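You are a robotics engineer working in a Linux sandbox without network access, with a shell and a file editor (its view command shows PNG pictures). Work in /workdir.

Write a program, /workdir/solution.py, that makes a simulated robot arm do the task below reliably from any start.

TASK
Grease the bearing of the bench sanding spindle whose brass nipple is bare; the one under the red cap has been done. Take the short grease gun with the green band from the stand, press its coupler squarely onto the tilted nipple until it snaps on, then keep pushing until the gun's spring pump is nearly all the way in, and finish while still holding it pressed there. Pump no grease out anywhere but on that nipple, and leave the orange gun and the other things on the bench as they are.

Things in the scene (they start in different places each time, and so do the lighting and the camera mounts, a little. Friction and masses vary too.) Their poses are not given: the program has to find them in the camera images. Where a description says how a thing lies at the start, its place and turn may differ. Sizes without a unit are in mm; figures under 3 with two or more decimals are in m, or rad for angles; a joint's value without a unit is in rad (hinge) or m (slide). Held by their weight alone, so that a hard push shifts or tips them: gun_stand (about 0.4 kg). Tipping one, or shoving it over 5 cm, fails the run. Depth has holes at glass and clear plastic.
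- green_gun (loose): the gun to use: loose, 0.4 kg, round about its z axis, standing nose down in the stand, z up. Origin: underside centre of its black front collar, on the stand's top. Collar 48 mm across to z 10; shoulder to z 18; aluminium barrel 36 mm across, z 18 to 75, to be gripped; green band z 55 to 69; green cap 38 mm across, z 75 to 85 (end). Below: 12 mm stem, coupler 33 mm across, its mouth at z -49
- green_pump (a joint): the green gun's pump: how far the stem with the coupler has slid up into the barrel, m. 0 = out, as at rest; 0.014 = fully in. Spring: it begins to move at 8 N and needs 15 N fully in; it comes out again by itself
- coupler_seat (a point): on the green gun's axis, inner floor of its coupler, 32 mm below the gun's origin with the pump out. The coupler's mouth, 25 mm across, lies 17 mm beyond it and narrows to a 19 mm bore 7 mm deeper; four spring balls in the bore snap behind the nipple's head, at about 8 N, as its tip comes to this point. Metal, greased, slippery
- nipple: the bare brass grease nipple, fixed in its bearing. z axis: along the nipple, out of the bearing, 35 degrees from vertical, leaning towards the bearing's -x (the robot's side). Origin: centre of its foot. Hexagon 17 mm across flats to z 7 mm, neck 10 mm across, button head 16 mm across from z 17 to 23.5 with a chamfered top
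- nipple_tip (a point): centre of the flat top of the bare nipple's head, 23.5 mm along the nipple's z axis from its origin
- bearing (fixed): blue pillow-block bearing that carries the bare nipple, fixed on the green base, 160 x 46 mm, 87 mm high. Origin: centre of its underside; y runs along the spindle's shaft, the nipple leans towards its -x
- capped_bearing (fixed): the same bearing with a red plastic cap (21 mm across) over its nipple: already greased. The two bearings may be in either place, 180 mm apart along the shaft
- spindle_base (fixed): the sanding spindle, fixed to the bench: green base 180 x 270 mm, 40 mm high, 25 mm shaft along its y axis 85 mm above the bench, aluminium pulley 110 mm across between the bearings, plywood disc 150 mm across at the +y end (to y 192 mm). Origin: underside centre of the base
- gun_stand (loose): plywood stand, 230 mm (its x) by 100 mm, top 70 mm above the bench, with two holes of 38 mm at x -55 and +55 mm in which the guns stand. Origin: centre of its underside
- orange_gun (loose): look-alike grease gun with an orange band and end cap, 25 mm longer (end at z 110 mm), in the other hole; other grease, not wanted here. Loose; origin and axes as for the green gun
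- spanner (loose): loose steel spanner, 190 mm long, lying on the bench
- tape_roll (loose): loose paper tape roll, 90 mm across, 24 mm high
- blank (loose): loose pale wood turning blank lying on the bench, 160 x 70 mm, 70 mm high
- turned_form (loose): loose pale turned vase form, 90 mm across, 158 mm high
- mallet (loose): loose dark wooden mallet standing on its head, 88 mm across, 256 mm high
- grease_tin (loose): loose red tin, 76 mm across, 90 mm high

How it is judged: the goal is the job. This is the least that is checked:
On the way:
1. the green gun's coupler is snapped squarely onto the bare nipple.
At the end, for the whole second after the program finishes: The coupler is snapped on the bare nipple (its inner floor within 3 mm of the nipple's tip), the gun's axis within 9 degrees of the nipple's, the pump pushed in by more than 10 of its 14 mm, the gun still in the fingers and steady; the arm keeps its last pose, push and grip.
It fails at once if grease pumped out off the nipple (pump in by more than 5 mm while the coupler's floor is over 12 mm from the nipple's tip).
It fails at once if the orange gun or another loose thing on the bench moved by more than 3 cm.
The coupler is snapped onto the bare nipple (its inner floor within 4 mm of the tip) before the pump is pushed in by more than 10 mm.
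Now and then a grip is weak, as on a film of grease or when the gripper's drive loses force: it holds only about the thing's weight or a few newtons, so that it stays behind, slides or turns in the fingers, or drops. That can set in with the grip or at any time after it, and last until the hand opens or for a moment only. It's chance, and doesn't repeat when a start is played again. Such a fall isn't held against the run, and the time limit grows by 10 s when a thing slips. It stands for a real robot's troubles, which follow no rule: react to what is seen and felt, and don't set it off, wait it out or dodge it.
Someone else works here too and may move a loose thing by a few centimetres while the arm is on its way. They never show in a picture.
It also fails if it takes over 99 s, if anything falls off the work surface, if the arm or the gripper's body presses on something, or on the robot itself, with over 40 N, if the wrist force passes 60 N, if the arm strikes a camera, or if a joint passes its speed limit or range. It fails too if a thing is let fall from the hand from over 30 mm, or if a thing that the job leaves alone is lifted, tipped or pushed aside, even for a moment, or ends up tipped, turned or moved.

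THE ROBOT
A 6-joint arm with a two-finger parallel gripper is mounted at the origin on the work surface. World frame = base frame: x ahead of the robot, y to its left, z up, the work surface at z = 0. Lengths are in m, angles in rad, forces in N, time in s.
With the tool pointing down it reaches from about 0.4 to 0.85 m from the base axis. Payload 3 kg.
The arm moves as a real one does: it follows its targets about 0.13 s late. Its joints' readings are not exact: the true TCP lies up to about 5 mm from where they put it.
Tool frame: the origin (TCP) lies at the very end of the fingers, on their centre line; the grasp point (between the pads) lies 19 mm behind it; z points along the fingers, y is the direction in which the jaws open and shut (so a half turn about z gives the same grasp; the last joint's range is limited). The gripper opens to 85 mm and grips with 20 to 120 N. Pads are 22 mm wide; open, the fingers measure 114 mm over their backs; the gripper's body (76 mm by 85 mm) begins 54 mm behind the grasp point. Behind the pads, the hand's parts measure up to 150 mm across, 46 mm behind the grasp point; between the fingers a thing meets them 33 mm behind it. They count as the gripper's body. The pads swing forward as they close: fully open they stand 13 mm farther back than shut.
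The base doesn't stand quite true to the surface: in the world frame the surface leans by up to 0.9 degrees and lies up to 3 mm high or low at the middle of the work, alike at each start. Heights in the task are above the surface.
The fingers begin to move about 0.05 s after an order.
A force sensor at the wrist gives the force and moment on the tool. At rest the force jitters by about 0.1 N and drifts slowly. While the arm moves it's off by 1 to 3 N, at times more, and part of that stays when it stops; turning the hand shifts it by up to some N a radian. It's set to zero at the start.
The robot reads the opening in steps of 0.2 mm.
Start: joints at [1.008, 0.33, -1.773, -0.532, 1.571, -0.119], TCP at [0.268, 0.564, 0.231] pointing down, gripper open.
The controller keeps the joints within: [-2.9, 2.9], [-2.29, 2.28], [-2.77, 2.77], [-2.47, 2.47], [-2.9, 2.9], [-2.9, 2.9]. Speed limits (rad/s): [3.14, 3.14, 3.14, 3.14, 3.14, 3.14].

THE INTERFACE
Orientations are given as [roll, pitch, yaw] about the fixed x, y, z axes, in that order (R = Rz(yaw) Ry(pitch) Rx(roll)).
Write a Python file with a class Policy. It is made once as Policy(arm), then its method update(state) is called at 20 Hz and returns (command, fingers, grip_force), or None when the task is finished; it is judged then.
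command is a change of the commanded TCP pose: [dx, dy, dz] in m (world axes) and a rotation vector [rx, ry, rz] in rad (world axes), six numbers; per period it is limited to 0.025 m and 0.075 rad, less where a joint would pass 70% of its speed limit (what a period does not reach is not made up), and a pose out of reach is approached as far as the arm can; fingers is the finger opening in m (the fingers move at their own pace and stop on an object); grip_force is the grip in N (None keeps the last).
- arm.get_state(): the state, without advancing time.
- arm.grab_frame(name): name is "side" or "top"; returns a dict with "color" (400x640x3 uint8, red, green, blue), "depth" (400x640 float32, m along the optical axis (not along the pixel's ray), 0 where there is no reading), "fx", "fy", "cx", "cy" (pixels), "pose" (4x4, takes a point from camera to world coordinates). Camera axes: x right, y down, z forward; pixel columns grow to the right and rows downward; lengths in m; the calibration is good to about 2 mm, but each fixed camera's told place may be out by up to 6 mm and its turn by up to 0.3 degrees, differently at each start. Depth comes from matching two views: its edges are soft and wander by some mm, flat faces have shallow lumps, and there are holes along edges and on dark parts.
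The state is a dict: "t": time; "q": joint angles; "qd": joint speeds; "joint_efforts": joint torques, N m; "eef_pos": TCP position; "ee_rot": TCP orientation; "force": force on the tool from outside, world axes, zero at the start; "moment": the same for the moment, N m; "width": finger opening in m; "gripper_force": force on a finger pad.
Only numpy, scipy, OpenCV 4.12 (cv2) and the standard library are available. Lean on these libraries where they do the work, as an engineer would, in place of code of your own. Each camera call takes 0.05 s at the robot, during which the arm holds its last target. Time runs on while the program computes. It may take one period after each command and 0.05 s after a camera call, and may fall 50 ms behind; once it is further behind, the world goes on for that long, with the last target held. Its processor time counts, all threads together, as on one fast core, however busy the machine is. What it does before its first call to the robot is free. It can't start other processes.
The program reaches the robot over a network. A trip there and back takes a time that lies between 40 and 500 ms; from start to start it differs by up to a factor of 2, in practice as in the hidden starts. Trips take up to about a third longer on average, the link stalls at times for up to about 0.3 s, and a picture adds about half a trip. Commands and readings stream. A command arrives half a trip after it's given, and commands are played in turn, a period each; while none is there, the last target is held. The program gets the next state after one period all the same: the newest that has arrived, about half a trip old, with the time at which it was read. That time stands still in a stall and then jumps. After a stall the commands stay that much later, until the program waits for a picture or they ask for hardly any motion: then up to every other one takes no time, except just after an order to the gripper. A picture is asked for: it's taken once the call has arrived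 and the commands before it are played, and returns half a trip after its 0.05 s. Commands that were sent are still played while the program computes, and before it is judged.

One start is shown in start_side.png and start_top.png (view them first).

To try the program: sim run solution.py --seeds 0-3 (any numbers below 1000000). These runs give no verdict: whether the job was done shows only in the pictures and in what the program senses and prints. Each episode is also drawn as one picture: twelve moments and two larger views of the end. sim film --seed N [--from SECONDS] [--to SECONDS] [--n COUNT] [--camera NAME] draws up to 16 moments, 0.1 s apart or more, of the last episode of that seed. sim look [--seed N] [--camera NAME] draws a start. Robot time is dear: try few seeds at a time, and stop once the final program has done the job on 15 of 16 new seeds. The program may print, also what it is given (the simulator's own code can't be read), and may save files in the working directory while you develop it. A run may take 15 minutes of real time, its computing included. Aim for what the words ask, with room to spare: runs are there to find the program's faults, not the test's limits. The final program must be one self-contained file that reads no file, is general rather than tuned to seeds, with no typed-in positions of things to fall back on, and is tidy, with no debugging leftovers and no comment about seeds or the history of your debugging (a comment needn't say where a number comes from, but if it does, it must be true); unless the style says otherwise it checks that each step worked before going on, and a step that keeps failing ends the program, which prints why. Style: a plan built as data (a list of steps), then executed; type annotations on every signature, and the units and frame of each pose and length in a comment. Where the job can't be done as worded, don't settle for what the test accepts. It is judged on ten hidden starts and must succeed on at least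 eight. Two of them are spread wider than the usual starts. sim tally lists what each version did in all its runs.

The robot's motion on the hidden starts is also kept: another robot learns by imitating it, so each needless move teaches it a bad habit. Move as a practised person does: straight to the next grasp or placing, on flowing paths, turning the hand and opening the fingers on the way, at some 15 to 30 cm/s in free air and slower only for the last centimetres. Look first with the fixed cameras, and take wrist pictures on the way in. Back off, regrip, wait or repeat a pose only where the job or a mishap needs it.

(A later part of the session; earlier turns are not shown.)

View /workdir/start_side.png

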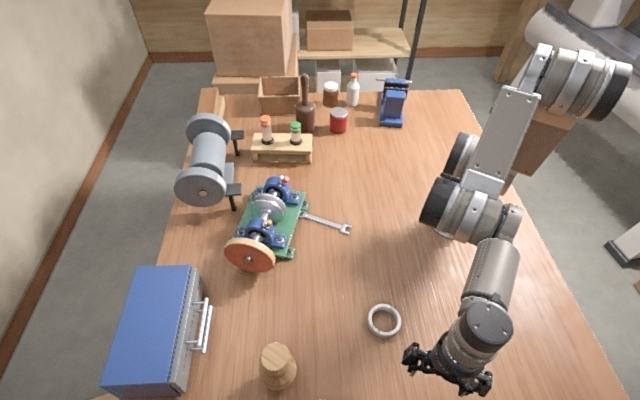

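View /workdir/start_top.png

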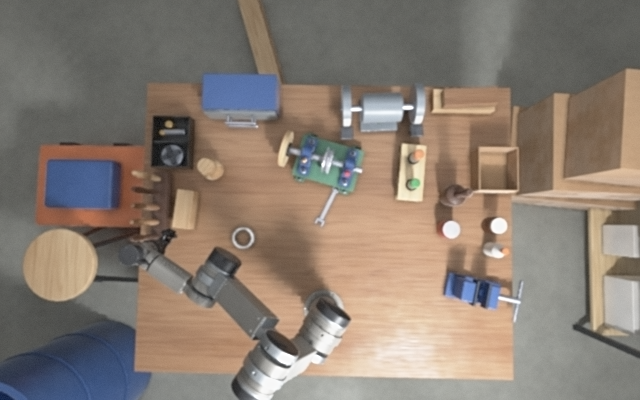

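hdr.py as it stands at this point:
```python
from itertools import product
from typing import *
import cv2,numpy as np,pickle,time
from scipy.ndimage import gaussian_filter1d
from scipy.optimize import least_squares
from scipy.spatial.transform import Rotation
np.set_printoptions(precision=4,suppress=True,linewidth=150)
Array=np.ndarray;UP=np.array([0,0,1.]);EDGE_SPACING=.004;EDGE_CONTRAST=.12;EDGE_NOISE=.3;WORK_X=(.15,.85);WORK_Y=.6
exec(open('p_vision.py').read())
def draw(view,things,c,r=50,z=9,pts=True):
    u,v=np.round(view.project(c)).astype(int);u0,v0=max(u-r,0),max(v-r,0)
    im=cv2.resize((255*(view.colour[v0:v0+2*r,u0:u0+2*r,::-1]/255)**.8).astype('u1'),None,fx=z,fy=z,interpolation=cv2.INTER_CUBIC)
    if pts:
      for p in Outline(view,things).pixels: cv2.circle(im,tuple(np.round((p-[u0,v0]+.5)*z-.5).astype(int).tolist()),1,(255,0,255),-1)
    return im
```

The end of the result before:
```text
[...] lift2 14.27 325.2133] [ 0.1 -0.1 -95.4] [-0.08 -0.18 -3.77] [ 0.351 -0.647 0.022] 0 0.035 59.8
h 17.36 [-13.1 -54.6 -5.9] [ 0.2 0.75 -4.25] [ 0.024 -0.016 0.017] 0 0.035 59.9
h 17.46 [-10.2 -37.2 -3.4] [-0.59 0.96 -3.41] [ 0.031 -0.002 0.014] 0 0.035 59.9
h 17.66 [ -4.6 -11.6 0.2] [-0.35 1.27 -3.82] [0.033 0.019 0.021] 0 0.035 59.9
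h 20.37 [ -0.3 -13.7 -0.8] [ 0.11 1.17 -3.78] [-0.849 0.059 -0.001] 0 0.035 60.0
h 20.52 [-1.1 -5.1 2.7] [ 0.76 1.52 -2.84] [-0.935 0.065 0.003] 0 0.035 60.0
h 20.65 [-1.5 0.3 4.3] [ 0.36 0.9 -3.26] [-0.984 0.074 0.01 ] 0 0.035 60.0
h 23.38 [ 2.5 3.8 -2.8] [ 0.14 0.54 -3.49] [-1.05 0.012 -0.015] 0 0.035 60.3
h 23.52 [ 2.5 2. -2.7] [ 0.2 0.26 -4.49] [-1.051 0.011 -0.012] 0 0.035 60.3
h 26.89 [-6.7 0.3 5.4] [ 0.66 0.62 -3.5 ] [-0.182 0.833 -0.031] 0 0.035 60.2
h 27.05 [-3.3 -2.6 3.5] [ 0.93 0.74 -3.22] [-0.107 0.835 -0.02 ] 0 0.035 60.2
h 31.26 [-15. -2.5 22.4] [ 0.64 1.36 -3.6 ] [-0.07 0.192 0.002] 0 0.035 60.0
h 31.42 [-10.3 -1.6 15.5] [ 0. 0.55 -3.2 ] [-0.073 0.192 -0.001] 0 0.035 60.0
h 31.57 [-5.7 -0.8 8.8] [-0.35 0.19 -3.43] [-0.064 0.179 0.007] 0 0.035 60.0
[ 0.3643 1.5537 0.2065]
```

```bash
cd /workdir; python3 - <<'E'
from hdr import *
fr,log=pickle.load(open('data/e1.pkl','rb'));print(fr['hover'][2]['q'])
row=[]
for k,j in [('cal1',0),('cal2',0),('cal3',0),('closed',0),('hover',0),('hover',1)]:
    v=View(fr[k][j]);st=fr[k][2];H=pose(st['eef_pos'],st['ee_rot'])
    row.append(draw(v,[],apply(H,np.array([0,0,.0])),*((70,5) if k[:3]=='cal' else (50,7)),pts=False))
cv2.imwrite('pics/a.png',np.vstack([np.hstack(row[:3]),np.hstack(row[3:])]))
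E
```

View /workdir/pics/a.png

View /workdir/pics/film_6_12.png

```text
[ 0.3622 -0.2569 -2.4961 -0.7553  1.5539  0.2042]
```

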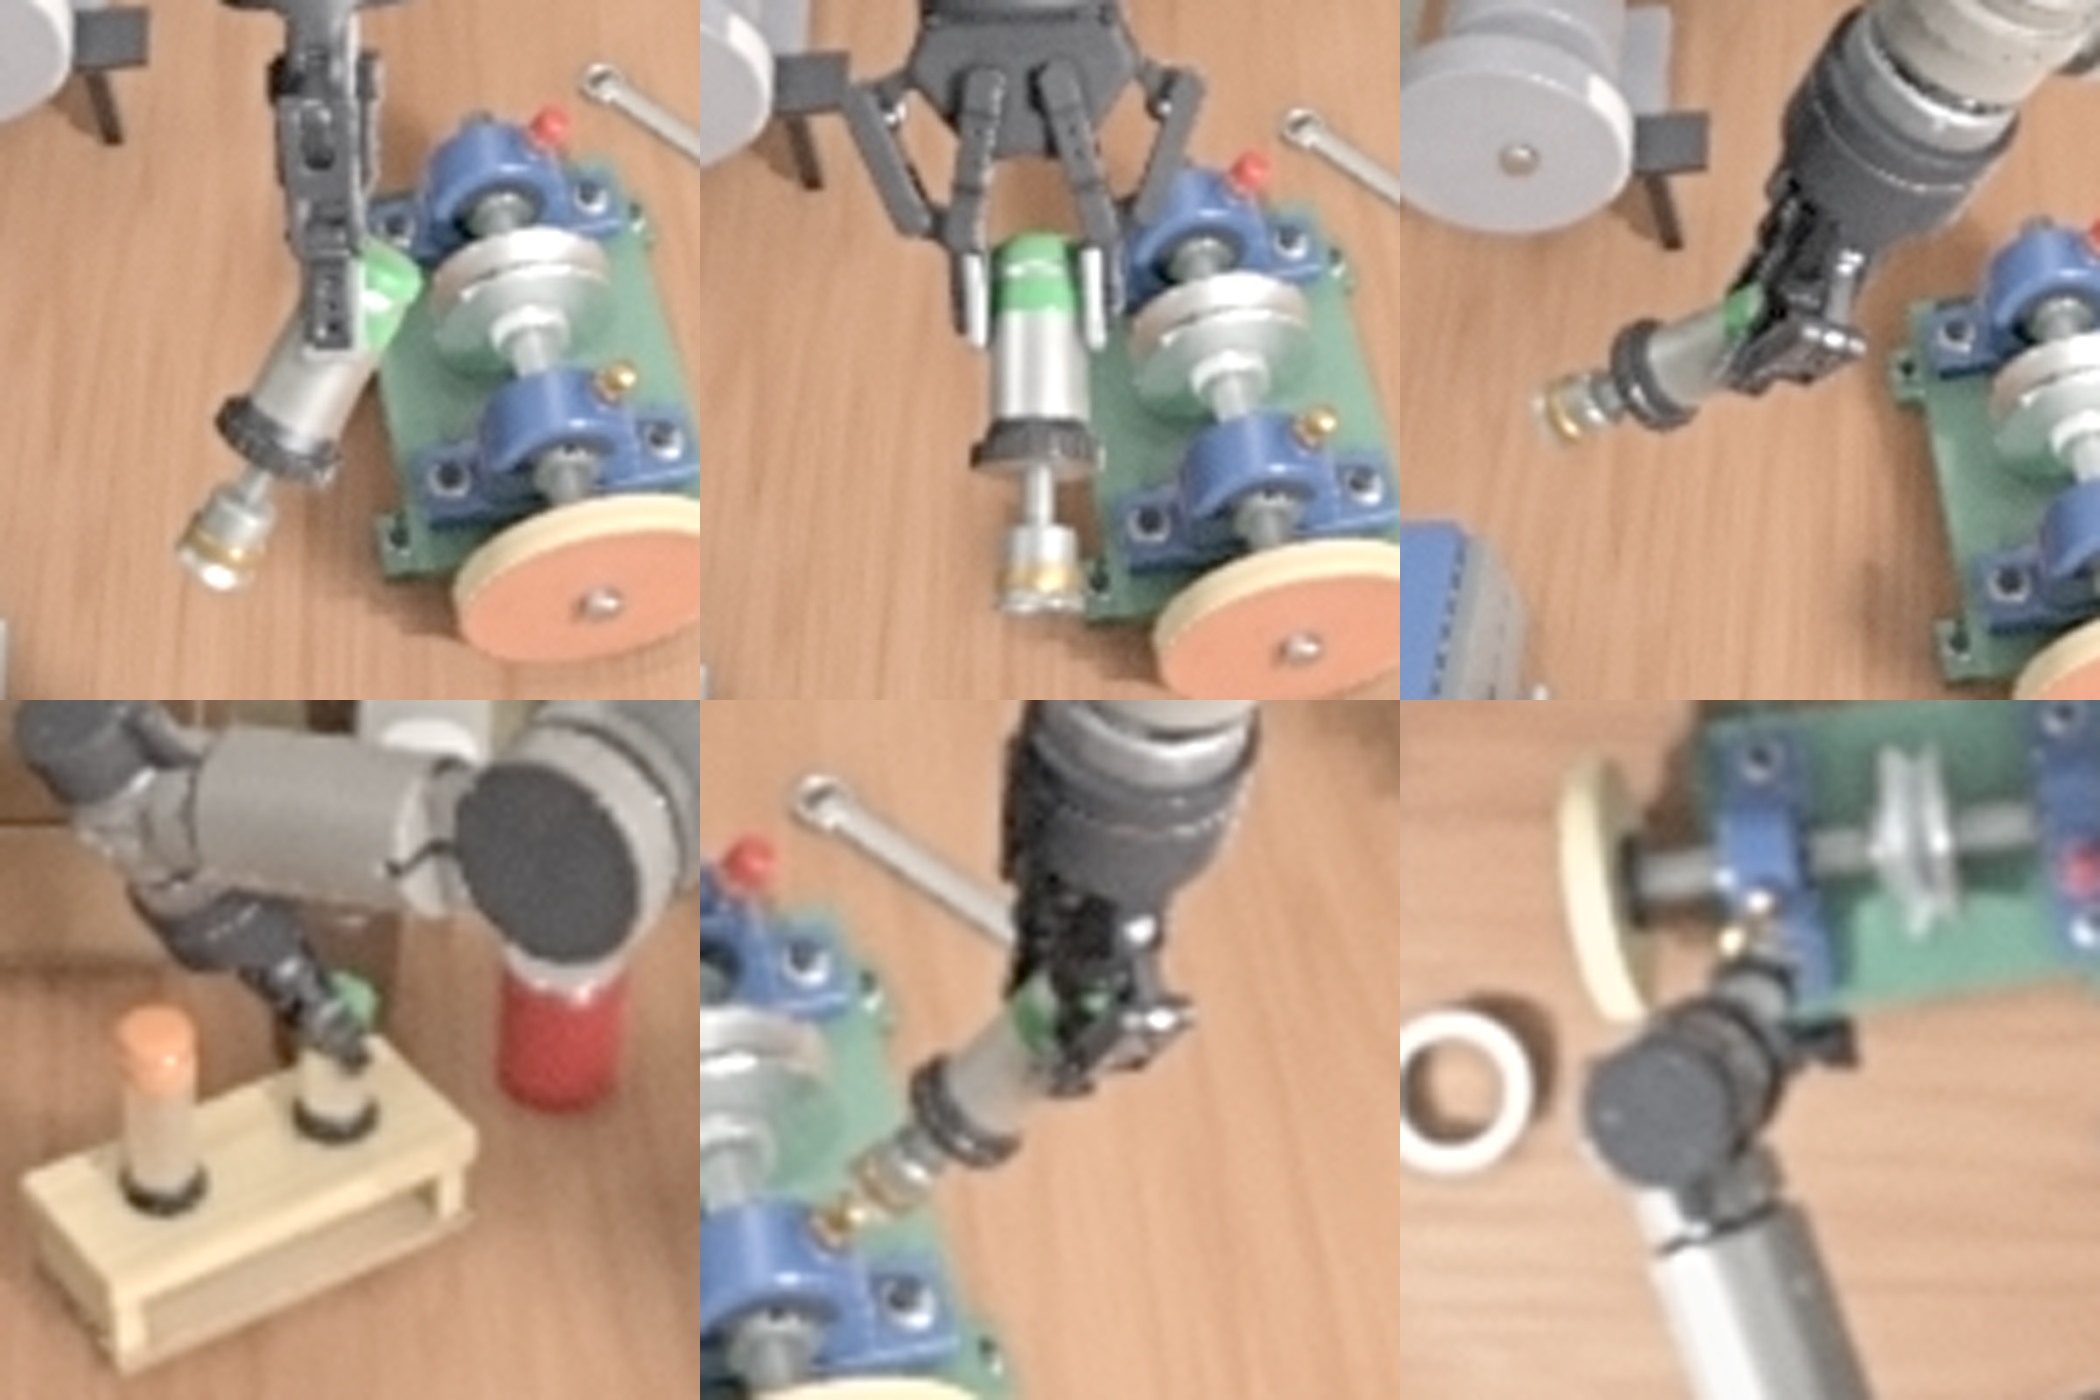

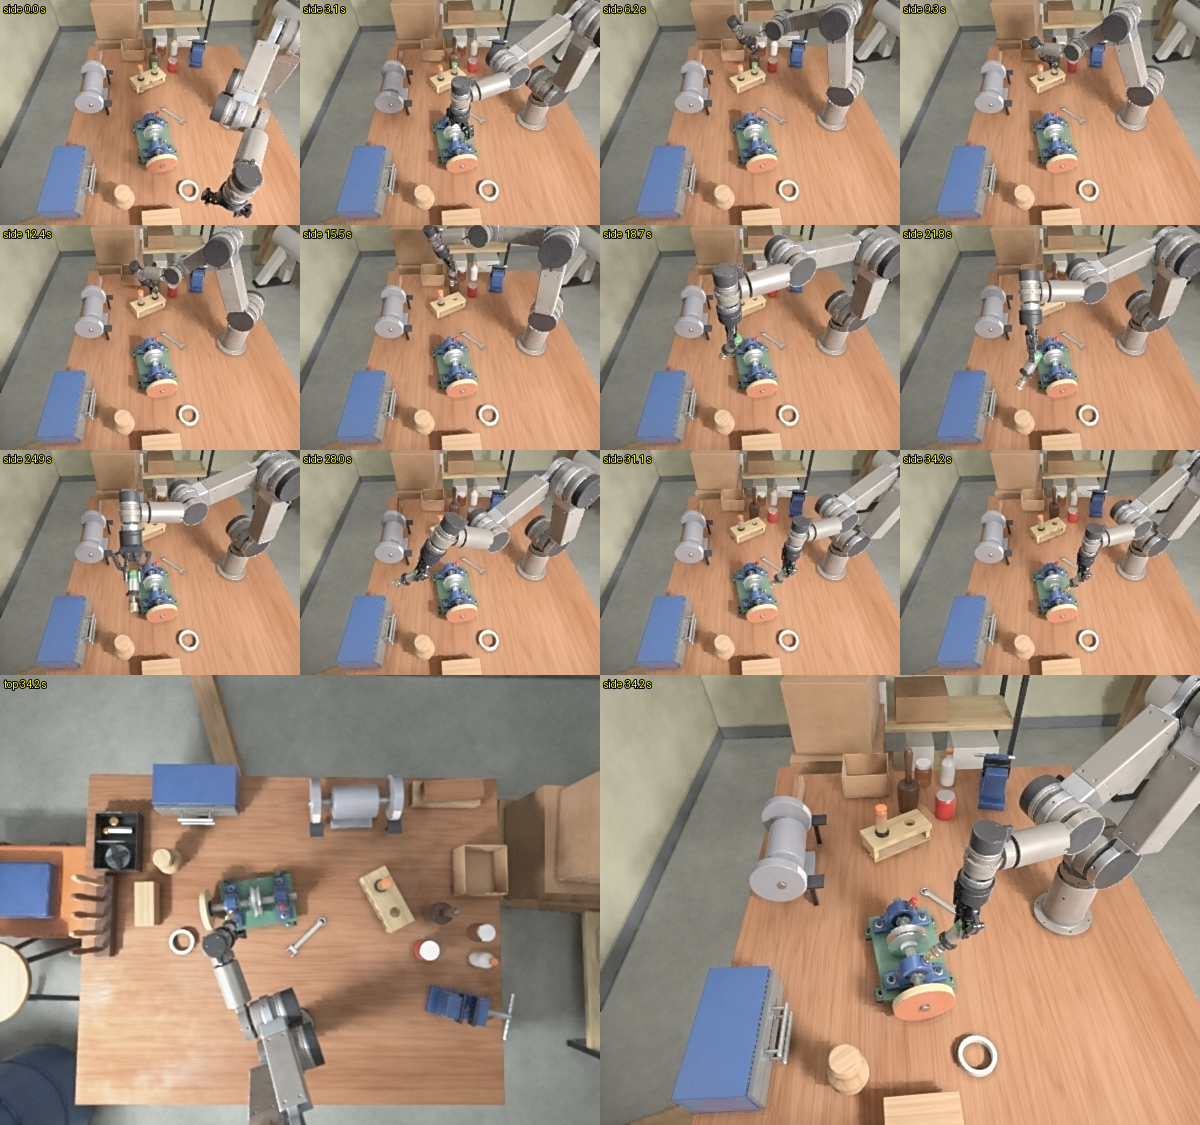

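```bash
cd /workdir; cat > ik.py <<'E'
from hdr import *
def ik(T):
    z=T[:3,2];W=T[:3,3]-.2269*z
    q1=np.arctan2(W[1],W[0])-np.arcsin(.0742/np.hypot(W[0],W[1]));e=np.array([np.cos(q1),np.sin(q1),0])
    phi=np.arctan2(-z[2],z@e);r=W@e-.232*np.sin(phi);h=W[2]-.2755-.232*np.cos(phi)
    b=np.arccos((r*r+h*h-.3619**2-.3148**2)/(2*.3619*.3148))
    q2=np.arctan2(r,h)-np.arctan2(.3148*np.sin(b),.3619+.3148*np.cos(b))
    return np.array([q1,q2,-b,phi-q2-b])
if __name__=='__main__':
  for e in(0,1):
    fr,log=pickle.load(open(f'data/e{e}.pkl','rb'));q0=None
    for tag in('down','lift'):
      i0=[l[0] for l in log].index(tag);q0=None;print(tag)
      for tag,p,rv,w,st in log[i0+4:i0+36]:
        T=pose(p);T[:3,:3]=Rotation.from_rotvec(rv).as_matrix();q=ik(T)
        if q0 is None:
            T[:3,3]=log[i0-1][1];q0=ik(T)
        print(round(st['t'],2),((q-q0)*1000).round(1)[1:],((st['q'][:4]-q0)*1000).round(1)[1:],st['joint_efforts'][1:4].round(1),((st['eef_pos']-log[i0-1][1])*1000).round(1))
E
python3 ik.py | tr -s ' '
```

```bash
cd /workdir; cat > t3.py <<'E'
from hdr import *
# rectified views about the tool axis: along z, across = perpendicular to the ray
fr,log=pickle.load(open('data/e1.pkl','rb'));ims=[]
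for k in ['cal0','cal1','cal2','cal3']:
    v=View(fr[k][0]);st=fr[k][2];H=pose(st['eef_pos'],st['ee_rot'])
    a=np.cross(H[:3,2],H[:3,3]-v.eye);a/=np.linalg.norm(a);print(k,np.degrees(np.arccos(H[:3,2]@(H[:3,3]-.1*H[:3,2]-v.eye)/np.linalg.norm(H[:3,3]-.1*H[:3,2]-v.eye))),a@H[:3,:3])
    z,u=np.mgrid[-.33:.11:.00025,-.075:.075:.00025]
    im=cv2.remap(v.colour[...,::-1],v.project(H[:3,3]+z[...,None]*H[:3,2]+u[...,None]*a).astype('f4'),None,cv2.INTER_CUBIC)
    for zz in range(-330,110,10): cv2.line(im,(0,(zz+330)*4),(30,(zz+330)*4),(0,0,255),1);cv2.putText(im,str(zz),(32,(zz+330)*4+4),0,.4,(0,0,255))
    for uu in range(-40,41,10): im[::6,300+uu*4]=(255,0,0)
    ims.append(im)
cv2.imwrite('pics/a.png',np.hstack(ims[1:]))
E
python3 t3.py
```

View /workdir/pics/a.png

```text
down
8.28 [ 40.5 -19.7 -60.2] [-2.5 -0.6 0.9] [ 10.5 3. -13.3] [0.1 0.3 0.5]
8.32 [ 56.8 -26.9 -83.7] [-2.5 -0.6 0.9] [ 10.5 3.1 -13.3] [0.1 0.3 0.6]
8.35 [ 75.3 -34.5 -109.8] [-2.5 -0.6 0.9] [ 10.5 3.1 -13.3] [0.1 0.3 0.6]
8.4 [ 95.6 -42.4 -138. ] [-2.5 -0.7 0.9] [ 10.5 3.1 -13.3] [0.1 0.3 0.5]
8.45 [ 117.5 -50.3 -167.8] [-2.4 -0.6 0.8] [ 10.5 3.1 -13.3] [0.1 0.3 0.5]
8.53 [ 140.5 -58. -198.5] [-2.4 -0.6 0.9] [ 10.5 3.1 -13.3] [0.1 0.3 0.5]
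8.58 [ 164.2 -65.3 -229.4] [-2.4 -0.6 0.9] [ 15.6 1.9 -14.5] [0.1 0.3 0.5]
8.62 [ 188. -72.1 -260.1] [-1.7 -0.7 -0.4] [ 12.9 0.8 -14. ] [0.2 0.2 0.5]
8.68 [ 211.4 -78.2 -289.6] [ 0.9 -2.3 -4.6] [ 13.8 2.2 -14.1] [ 0.2 0.2 -0.3]
8.72 [ 233.8 -83.6 -317.5] [ 5.6 -4.8 -11.5] [ 15. 1.8 -14.7] [ 0.1 0.3 -1.7]
8.77 [ 254.6 -88.3 -342.9] [ 11.5 -7.7 -20.4] [ 15.6 1.5 -14.9] [ 0.1 0.3 -3.4]
8.81 [ 273.1 -92.1 -365.2] [ 19.3 -11.5 -32. ] [ 12.2 2.1 -14.2] [ 0.1 0.3 -5.5]
8.86 [ 288.6 -95.2 -383.7] [ 29. -16.2 -46.3] [ 14.7 1.4 -14.7] [ 0.1 0.3 -8.3]
8.91 [ 300.4 -97.3 -397.7] [ 40.5 -21.3 -62.8] [ 16.2 0.8 -15.4] [ 0.1 0.3 -11.4]
8.97 [ 308. -98.7 -406.6] [ 57.6 -28.7 -87.3] [ 16.2 0.5 -15.3] [ 0.1 0.3 -15.8]
9.02 [ 310.6 -99.1 -409.8] [ 75.1 -35.9 -112. ] [ 15.8 0.3 -15.4] [ 0.1 0.2 -20.3]
9.07 [ 310.6 -99.1 -409.8] [ 98.2 -44.6 -143.7] [ 12.9 0.3 -14.9] [ 0.1 0.2 -26. ]
9.12 [ 310.6 -99.1 -409.8] [ 116.4 -51.3 -168.5] [ 8.1 1. -13.4] [ 0.1 0.3 -30.4]
9.18 [ 310.6 -99.1 -409.8] [ 132.2 -56.6 -189.3] [ 15.2 -0.9 -15.6] [ 0. 0.3 -34.2]
9.2 [ 310.6 -99.1 -409.8] [ 140.9 -59.5 -201. ] [ 15.5 -1.1 -15.7] [ 0.1 0.3 -36.2]
9.22 [ 310.6 -99.1 -409.8] [ 147.3 -61.4 -209.4] [ 15.3 -1.3 -15.6] [ 0.1 0.3 -37.6]
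9.27 [ 310.6 -99.1 -409.8] [ 167.8 -67.6 -236.3] [ 13.9 -1.4 -15.2] [ 0.1 0.3 -42.2]
9.32 [ 310.6 -99.1 -409.8] [ 189.6 -73.7 -264.3] [ 12.3 -1.6 -14.9] [ 0.1 0.2 -47. ]
10.78 [ 310.6 -99.1 -409.8] [ 308.2 -100.2 -409.5] [ 4.5 -3.6 -13.1] [ 0.1 0.3 -71.4]
10.81 [ 310.6 -99.1 -409.8] [ 308.2 -100.2 -409.4] [ 4.5 -3.6 -13. ] [ 0.1 0.3 -71.4]
10.86 [ 310.6 -99.1 -409.8] [ 308.2 -100.2 -409.5] [ 4.5 -3.6 -13. ] [ 0.1 0.3 -71.4]
10.91 [ 310.6 -99.1 -409.8] [ 308.2 -100.2 -409.5] [ 4.5 -3.6 -13. ] [ 0.1 0.3 -71.4]
10.93 [ 310.6 -99.1 -409.8] [ 308.2 -100.2 -409.5] [ 4.5 -3.6 -12.9] [ 0.1 0.3 -71.4]
10.98 [ 310.6 -99.1 -409.8] [ 308.3 -100.2 -409.5] [ 4.5 -3.6 -13. ] [ 0.1 0.3 -71.5]
11.03 [ 310.6 -99.1 -409.8] [ 308.2 -100.2 -409.5] [ 4.5 -3.5 -13. ] [ 0.1 0.3 -71.4]
11.09 [ 310.6 -99.1 -409.8] [ 308.3 -100.2 -409.5] [ 4.5 -3.5 -12.9] [ 0.1 0.3 -71.5]
11.14 [ 310.6 -99.1 -409.8] [ 308.2 -100.2 -409.5] [ 4.5 -3.5 -12.9] [ 0.1 0.3 -71.5]
lift
15.12 [-6. 1. 7.] [-2.4 -1.1 -0.6] [ 4.5 -3.4 -11.5] [0.2 0.2 0.7]
15.18 [-8.5 1.5 10. ] [-2.4 -1. -0.6] [ 4.5 -3.4 -11.5] [0.2 0.1 0.8]
15.22 [-11.4 2. 13.5] [-2.4 -1.1 -0.5] [ 4.5 -3.4 -11.5] [0.2 0.2 0.7]
15.28 [-14.7 2.6 17.4] [-2.4 -1.1 -0.5] [ 4.5 -3.4 -11.5] [0.2 0.2 0.7]
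15.33 [-18.4 3.3 21.7] [-2.4 -1. -0.6] [ 4.5 -3.4 -11.5] [0.2 0.1 0.8]
15.38 [-22.4 4.1 26.5] [-2.4 -1.1 -0.5] [ 4.5 -3.4 -11.5] [0.2 0.1 0.7]
15.42 [-26.7 4.9 31.6] [-2.4 -1.1 -0.5] [ 4.1 -3.4 -11.4] [0.2 0.2 0.8]
15.47 [-31.3 5.8 37.1] [-2.4 -1. -0.5] [ 2.2 -3.2 -11.1] [0.2 0.1 0.8]
15.52 [-36.2 6.8 43. ] [-2.4 -1. -0.6] [ -2.1 -2.9 -10.2] [0.2 0.2 0.8]
15.56 [-41.4 7.8 49.2] [-2.4 -1.1 -0.5] [-7. -2.5 -8.9] [0.2 0.2 0.7]
15.61 [-46.8 8.9 55.7] [-2.4 -1.1 -0.5] [-15.4 -1.7 -6.9] [0.2 0.2 0.7]
15.66 [-52.5 10.1 62.5] [-2.4 -1. -0.6] [-26.9 -0.8 -3.9] [0.2 0.1 0.8]
15.72 [-58.3 11.3 69.6] [-2.4 -1. -0.6] [-42. 0.7 0.6] [0.2 0.1 0.8]
15.78 [-64.3 12.7 77. ] [-2.4 -1. -0.6] [-50. 1.5 3.2] [0.2 0.1 0.8]
15.82 [-70.5 14.1 84.5] [-2.9 -1. 0.1] [-50.5 2.6 3.6] [0.1 0.2 0.8]
15.87 [-76.8 15.5 92.3] [-4.6 -1. 3.2] [-52.7 4.7 3.6] [-0.1 0.5 0.8]
15.92 [-83.2 17. 100.2] [-7.9 -1.1 8.6] [-53.7 8.3 2. ] [-0.6 1. 0.9]
15.96 [-89.8 18.6 108.4] [-11.5 -1.1 14. ] [-54.4 11.8 1.1] [-1. 1.4 1.1]
16.01 [-96.4 20.2 116.6] [-16.4 -1.1 19.6] [-53.7 16.7 1.4] [-1.3 1.7 1.8]
16.06 [-103.1 21.9 125. ] [-21.8 -1.1 25.3] [-53.2 22.3 1.6] [-1.6 2. 2.7]
16.1 [-109.8 23.7 133.5] [-26.3 -1.1 30.2] [-53. 27.6 1.5] [-1.8 2.2 3.5]
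16.1 [-116.6 25.5 142.1] [-26.3 -1.1 30.2] [-53. 27.6 1.5] [-1.8 2.2 3.5]
16.12 [-123.4 27.3 150.7] [-28.2 -1.1 32.4] [-53. 29.9 1.5] [-2. 2.3 3.7]
16.17 [-130.2 29.2 159.4] [-33.8 -0.5 38.7] [-53.3 30.6 1.2] [-2.1 2.5 4.7]
16.22 [-137. 31.1 168.1] [-39.5 1.6 45.2] [-52.8 29.6 1.5] [-1.6 2. 6.3]
16.29 [-143.7 33.1 176.7] [-48.2 4.8 55.2] [-52.6 29.7 1.6] [-1.1 1.4 8.6]
16.34 [-150.4 35. 185.4] [-54.3 6.6 62.3] [-52.6 30. 1.6] [-0.8 1.2 10.1]
16.39 [-157. 37.1 194. ] [-60.3 8.4 69.6] [-52.5 30.2 1.6] [-0.6 1. 11.5]
16.52 [-163.5 39.1 202.6] [-77.1 13.2 90. ] [-52.2 30.6 1.6] [-0.2 0.6 15.4]
16.54 [-170. 41.1 211.1] [-79.2 13.7 92.7] [-52.1 30.7 1.6] [-0.3 0.6 15.8]
16.59 [-176.3 43.2 219.5] [-85.7 15.4 100.7] [-52. 30.9 1.7] [-0.2 0.6 17.2]
16.64 [-182.5 45.3 227.8] [-92.3 17.1 108.9] [-51.8 31.1 1.7] [-0.1 0.5 18.7]
down
7.62 [ 19.5 -18.3 -37.8] [-1.7 -0.3 0.5] [-10.1 6.3 -12.9] [0.1 0.2 0.6]
7.67 [ 27.2 -25. -52.2] [-1.6 -0.3 0.5] [-10.1 6.3 -12.8] [0.1 0.2 0.6]
7.8 [ 36. -32. -68.] [-1.7 -0.4 0.5] [-10.1 6.3 -12.8] [0. 0.3 0.6]
7.85 [ 45.5 -39.4 -84.9] [-1.7 -0.4 0.5] [ -9.6 6. -13.2] [0. 0.2 0.6]
7.88 [ 55.7 -46.7 -102.4] [-1.5 -0.5 0.5] [ -9.6 6. -14. ] [-0. 0.3 0.4]
7.93 [ 66.4 -53.9 -120.3] [-1.1 -1. -0. ] [ -9.3 6.1 -13.9] [-0.1 0.4 0.1]
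7.98 [ 77.3 -60.7 -138.1] [-0.1 -1.9 -2.9] [ -7.5 5. -13.3] [ 0.1 0.2 -0.4]
8.04 [ 88.3 -67.2 -155.5] [ 2.6 -4.5 -8.3] [ -7. 4.8 -13.7] [ 0.1 0.2 -2.1]
8.09 [ 99. -73. -172.1] [ 6.3 -8.2 -15.7] [ -6.9 4.7 -13.9] [ 0.1 0.2 -4.5]
8.14 [ 109.3 -78.3 -187.6] [ 11.4 -12.9 -25.5] [ -6.9 4.6 -14. ] [ 0.1 0.2 -7.8]
8.19 [ 118.7 -82.8 -201.6] [ 17.8 -18.7 -37.4] [ -7. 4.6 -14. ] [ 0.1 0.2 -11.9]
8.24 [ 127.1 -86.7 -213.8] [ 25.3 -25. -51.2] [ -7.1 4.6 -14.1] [ 0.1 0.2 -16.5]
8.29 [ 134.2 -89.7 -223.9] [ 33.2 -31.5 -65.3] [-13.6 7. -12.7] [ 0. 0.2 -21.3]
8.35 [ 139.6 -91.9 -231.5] [ 40.8 -37.4 -78.4] [ -7.4 4.3 -14.3] [ -0. 0.3 -25.8]
8.4 [ 143. -93.3 -236.3] [ 48.3 -42.9 -91.8] [ -6.4 3.7 -14.2] [ 0.1 0.2 -30.1]
8.44 [ 144.2 -93.8 -238. ] [ 55.7 -48. -104.7] [ -7.1 3.9 -14. ] [ 0.1 0.2 -34.3]
8.49 [ 144.2 -93.8 -238. ] [ 65.5 -54.6 -121. ] [ -8.1 4.1 -14. ] [ 0.1 0.2 -39.8]
8.53 [ 144.2 -93.8 -238. ] [ 72.4 -59. -132.2] [ -8.6 4.2 -14. ] [ 0.1 0.2 -43.6]
8.54 [ 144.2 -93.8 -238. ] [ 75.9 -61.2 -137.9] [ -8.8 4.2 -14. ] [ 0.1 0.2 -45.5]
8.59 [ 144.2 -93.8 -238. ] [ 86.5 -67.4 -154.5] [ -9.5 4.2 -13.9] [ 0.1 0.2 -51.2]
8.68 [ 144.2 -93.8 -238. ] [ 105.3 -77.6 -183.3] [-10.8 4.2 -13.6] [ 0. 0.3 -61. ]
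8.73 [ 144.2 -93.8 -238. ] [ 114.6 -82.3 -197.3] [-11.7 4.2 -13.5] [ -0. 0.3 -65.8]
8.78 [ 144.2 -93.8 -238. ] [ 121.6 -85.6 -207.6] [-12.5 4.2 -13.3] [ -0. 0.3 -69.3]
8.82 [ 144.2 -93.8 -238. ] [ 128.9 -88.9 -218.1] [-13.4 4.2 -13.1] [ -0. 0.3 -72.9]
8.9 [ 144.2 -93.8 -238. ] [ 136.7 -92.3 -229.3] [-14.5 4.3 -12.8] [ -0.1 0.3 -76.8]
8.95 [ 144.2 -93.8 -238. ] [ 139.7 -93.5 -233.6] [-14.4 4.1 -12.8] [ -0. 0.3 -78.2]
8.96 [ 144.2 -93.8 -238. ] [ 140. -93.6 -234. ] [-14.3 4.1 -12.8] [ -0.1 0.3 -78.4]
9.01 [ 144.2 -93.8 -238. ] [ 141.4 -94.1 -236.1] [-13.6 3.8 -12.9] [ 0. 0.3 -79. ]
9.06 [ 144.2 -93.8 -238. ] [ 142. -94.3 -237. ] [-13.1 3.5 -12.9] [ 0. 0.2 -79.2]
9.11 [ 144.2 -93.8 -238. ] [ 142.1 -94.4 -237.5] [-12.8 3.5 -12.9] [ 0.1 0.2 -79.3]
9.16 [ 144.2 -93.8 -238. ] [ 142.2 -94.5 -237.7] [-12.7 3.4 -12.9] [ 0.1 0.2 -79.3]
9.23 [ 144.2 -93.8 -238. ] [ 142.3 -94.5 -237.8] [-12.6 3.3 -12.9] [ 0.1 0.2 -79.3]
lift
11.56 [-5.3 2.1 7.5] [-1.9 -0.7 -0.7] [-11.3 1.1 -5.1] [0.3 0. 1. ]
11.61 [-7.5 3.1 10.6] [-1.9 -0.6 -0.7] [-11.2 1.1 -5.1] [0.3 0. 1. ]
11.67 [-10. 4.1 14.1] [-1.9 -0.7 -0.7] [-11.2 1. -5. ] [0.3 0. 1. ]
11.72 [-12.8 5.3 18.1] [-1.9 -0.6 -0.6] [-11.6 1.1 -4.9] [ 0.3 -0. 1. ]
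11.75 [-15.9 6.6 22.5] [-1.9 -0.7 -0.7] [-12.1 1.2 -4.8] [ 0.3 -0. 1. ]
11.8 [-19.2 8.1 27.3] [-1.9 -0.7 -0.7] [-13.1 1.4 -4.6] [ 0.3 -0. 1. ]
11.85 [-22.7 9.7 32.4] [-1.9 -0.6 -0.7] [-16.7 2. -3.3] [0.3 0. 1. ]
11.9 [-26.4 11.4 37.8] [-1.9 -0.7 -0.7] [-23.2 3.2 -1.1] [0.3 0. 1. ]
11.93 [-30.2 13.2 43.4] [-1.9 -0.6 -0.7] [-29.4 4.4 1. ] [ 0.3 -0. 1. ]
11.98 [-34.2 15.1 49.3] [-1.9 -0.7 -0.7] [-41.8 6.9 5.2] [0.3 0. 1. ]
12.03 [-38.3 17.2 55.5] [-2. -0.5 0.6] [-56.3 9.9 6.5] [0.1 0.1 0.9]
12.1 [-42.4 19.3 61.7] [-2.6 -0.5 3.1] [-62.3 14. 7.5] [-0.4 0.3 0.9]
12.15 [-46.6 21.5 68.2] [-4.1 -0.6 7.3] [-65.9 17.7 5.8] [-1.1 0.8 1. ]
12.19 [-50.9 23.8 74.7] [-5.6 -0.6 11.3] [-69.6 21. 4.4] [-1.7 1.3 1. ]
12.24 [-55.1 26.2 81.3] [-7.9 -0.7 16.9] [-76.1 28. 2.6] [-2.5 2. 1.3]
12.32 [-59.4 28.6 88. ] [-13.3 -0.7 25.6] [-76.3 41.2 1.8] [-3.6 2.8 2.9]
12.36 [-63.6 31.1 94.7] [-17.1 0.8 30.2] [-76.6 39. 1.6] [-3.4 2.7 4.9]
12.41 [-67.7 33.6 101.3] [-22.1 4. 35.4] [-74.8 37.6 2.2] [-2.7 2.1 8. ]
12.46 [-71.8 36.1 107.9] [-27.1 7.2 41.1] [-74.3 37.5 2.3] [-2. 1.6 11.2]
12.51 [-75.8 38.6 114.4] [-32. 10.2 47.2] [-74.2 37.7 2.2] [-1.6 1.2 14.1]
12.56 [-79.6 41.1 120.7] [-36.7 13.1 53.4] [-74.2 37.9 2.2] [-1.2 1. 16.9]
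12.61 [-83.4 43.6 127. ] [-41.4 15.8 59.7] [-74.2 38. 2.2] [-0.9 0.7 19.6]
12.66 [-86.9 46. 133. ] [-46. 18.4 66.2] [-74.1 38.2 2.1] [-0.7 0.6 22.1]
12.71 [-90.3 48.4 138.7] [-50.6 21.1 72.8] [-74. 38.3 2.1] [-0.6 0.4 24.7]
12.76 [-93.6 50.7 144.3] [-55. 23.8 79.4] [-73.9 38.4 2.1] [-0.3 0.5 27. ]
12.79 [-96.6 52.9 149.5] [-57.9 25.6 83.9] [-73.9 38.6 2.1] [-0.2 0.6 28.6]
12.84 [-99.4 55. 154.4] [-62.2 28.2 90.5] [-73.6 38.7 2.1] [-0.2 0.4 30.9]
12.88 [-102. 56.9 158.9] [-65.1 29.9 95. ] [-73.7 38.7 2.1] [-0.3 0.2 32.5]
12.97 [-104.3 58.7 163. ] [-72.7 34.8 107.2] [-73.4 38.9 2.1] [-0.4 -0. 36.7]
13.01 [-106.4 60.3 166.7] [-76.1 36.9 112.6] [-73.3 39. 2.1] [-0.4 -0.1 38.6]
13.06 [-108.2 61.7 169.9] [-80. 39.5 119. ] [-73.2 39. 2. ] [-0.4 -0.1 40.8]
13.11 [-109.7 62.9 172.6] [-83.8 42. 125.2] [-73. 39.2 2. ] [-0.4 -0.1 42.9]
```

```text
cal0 44.12495227509391 [-0.9938  0.1111  0.    ]
cal1 81.52142852363733 [-0.997   0.0777  0.    ]
cal2 82.87703621219424 [-0.0917 -0.9958  0.    ]
cal3 45.353167101763084 [-0.9198 -0.3924 -0.    ]
```

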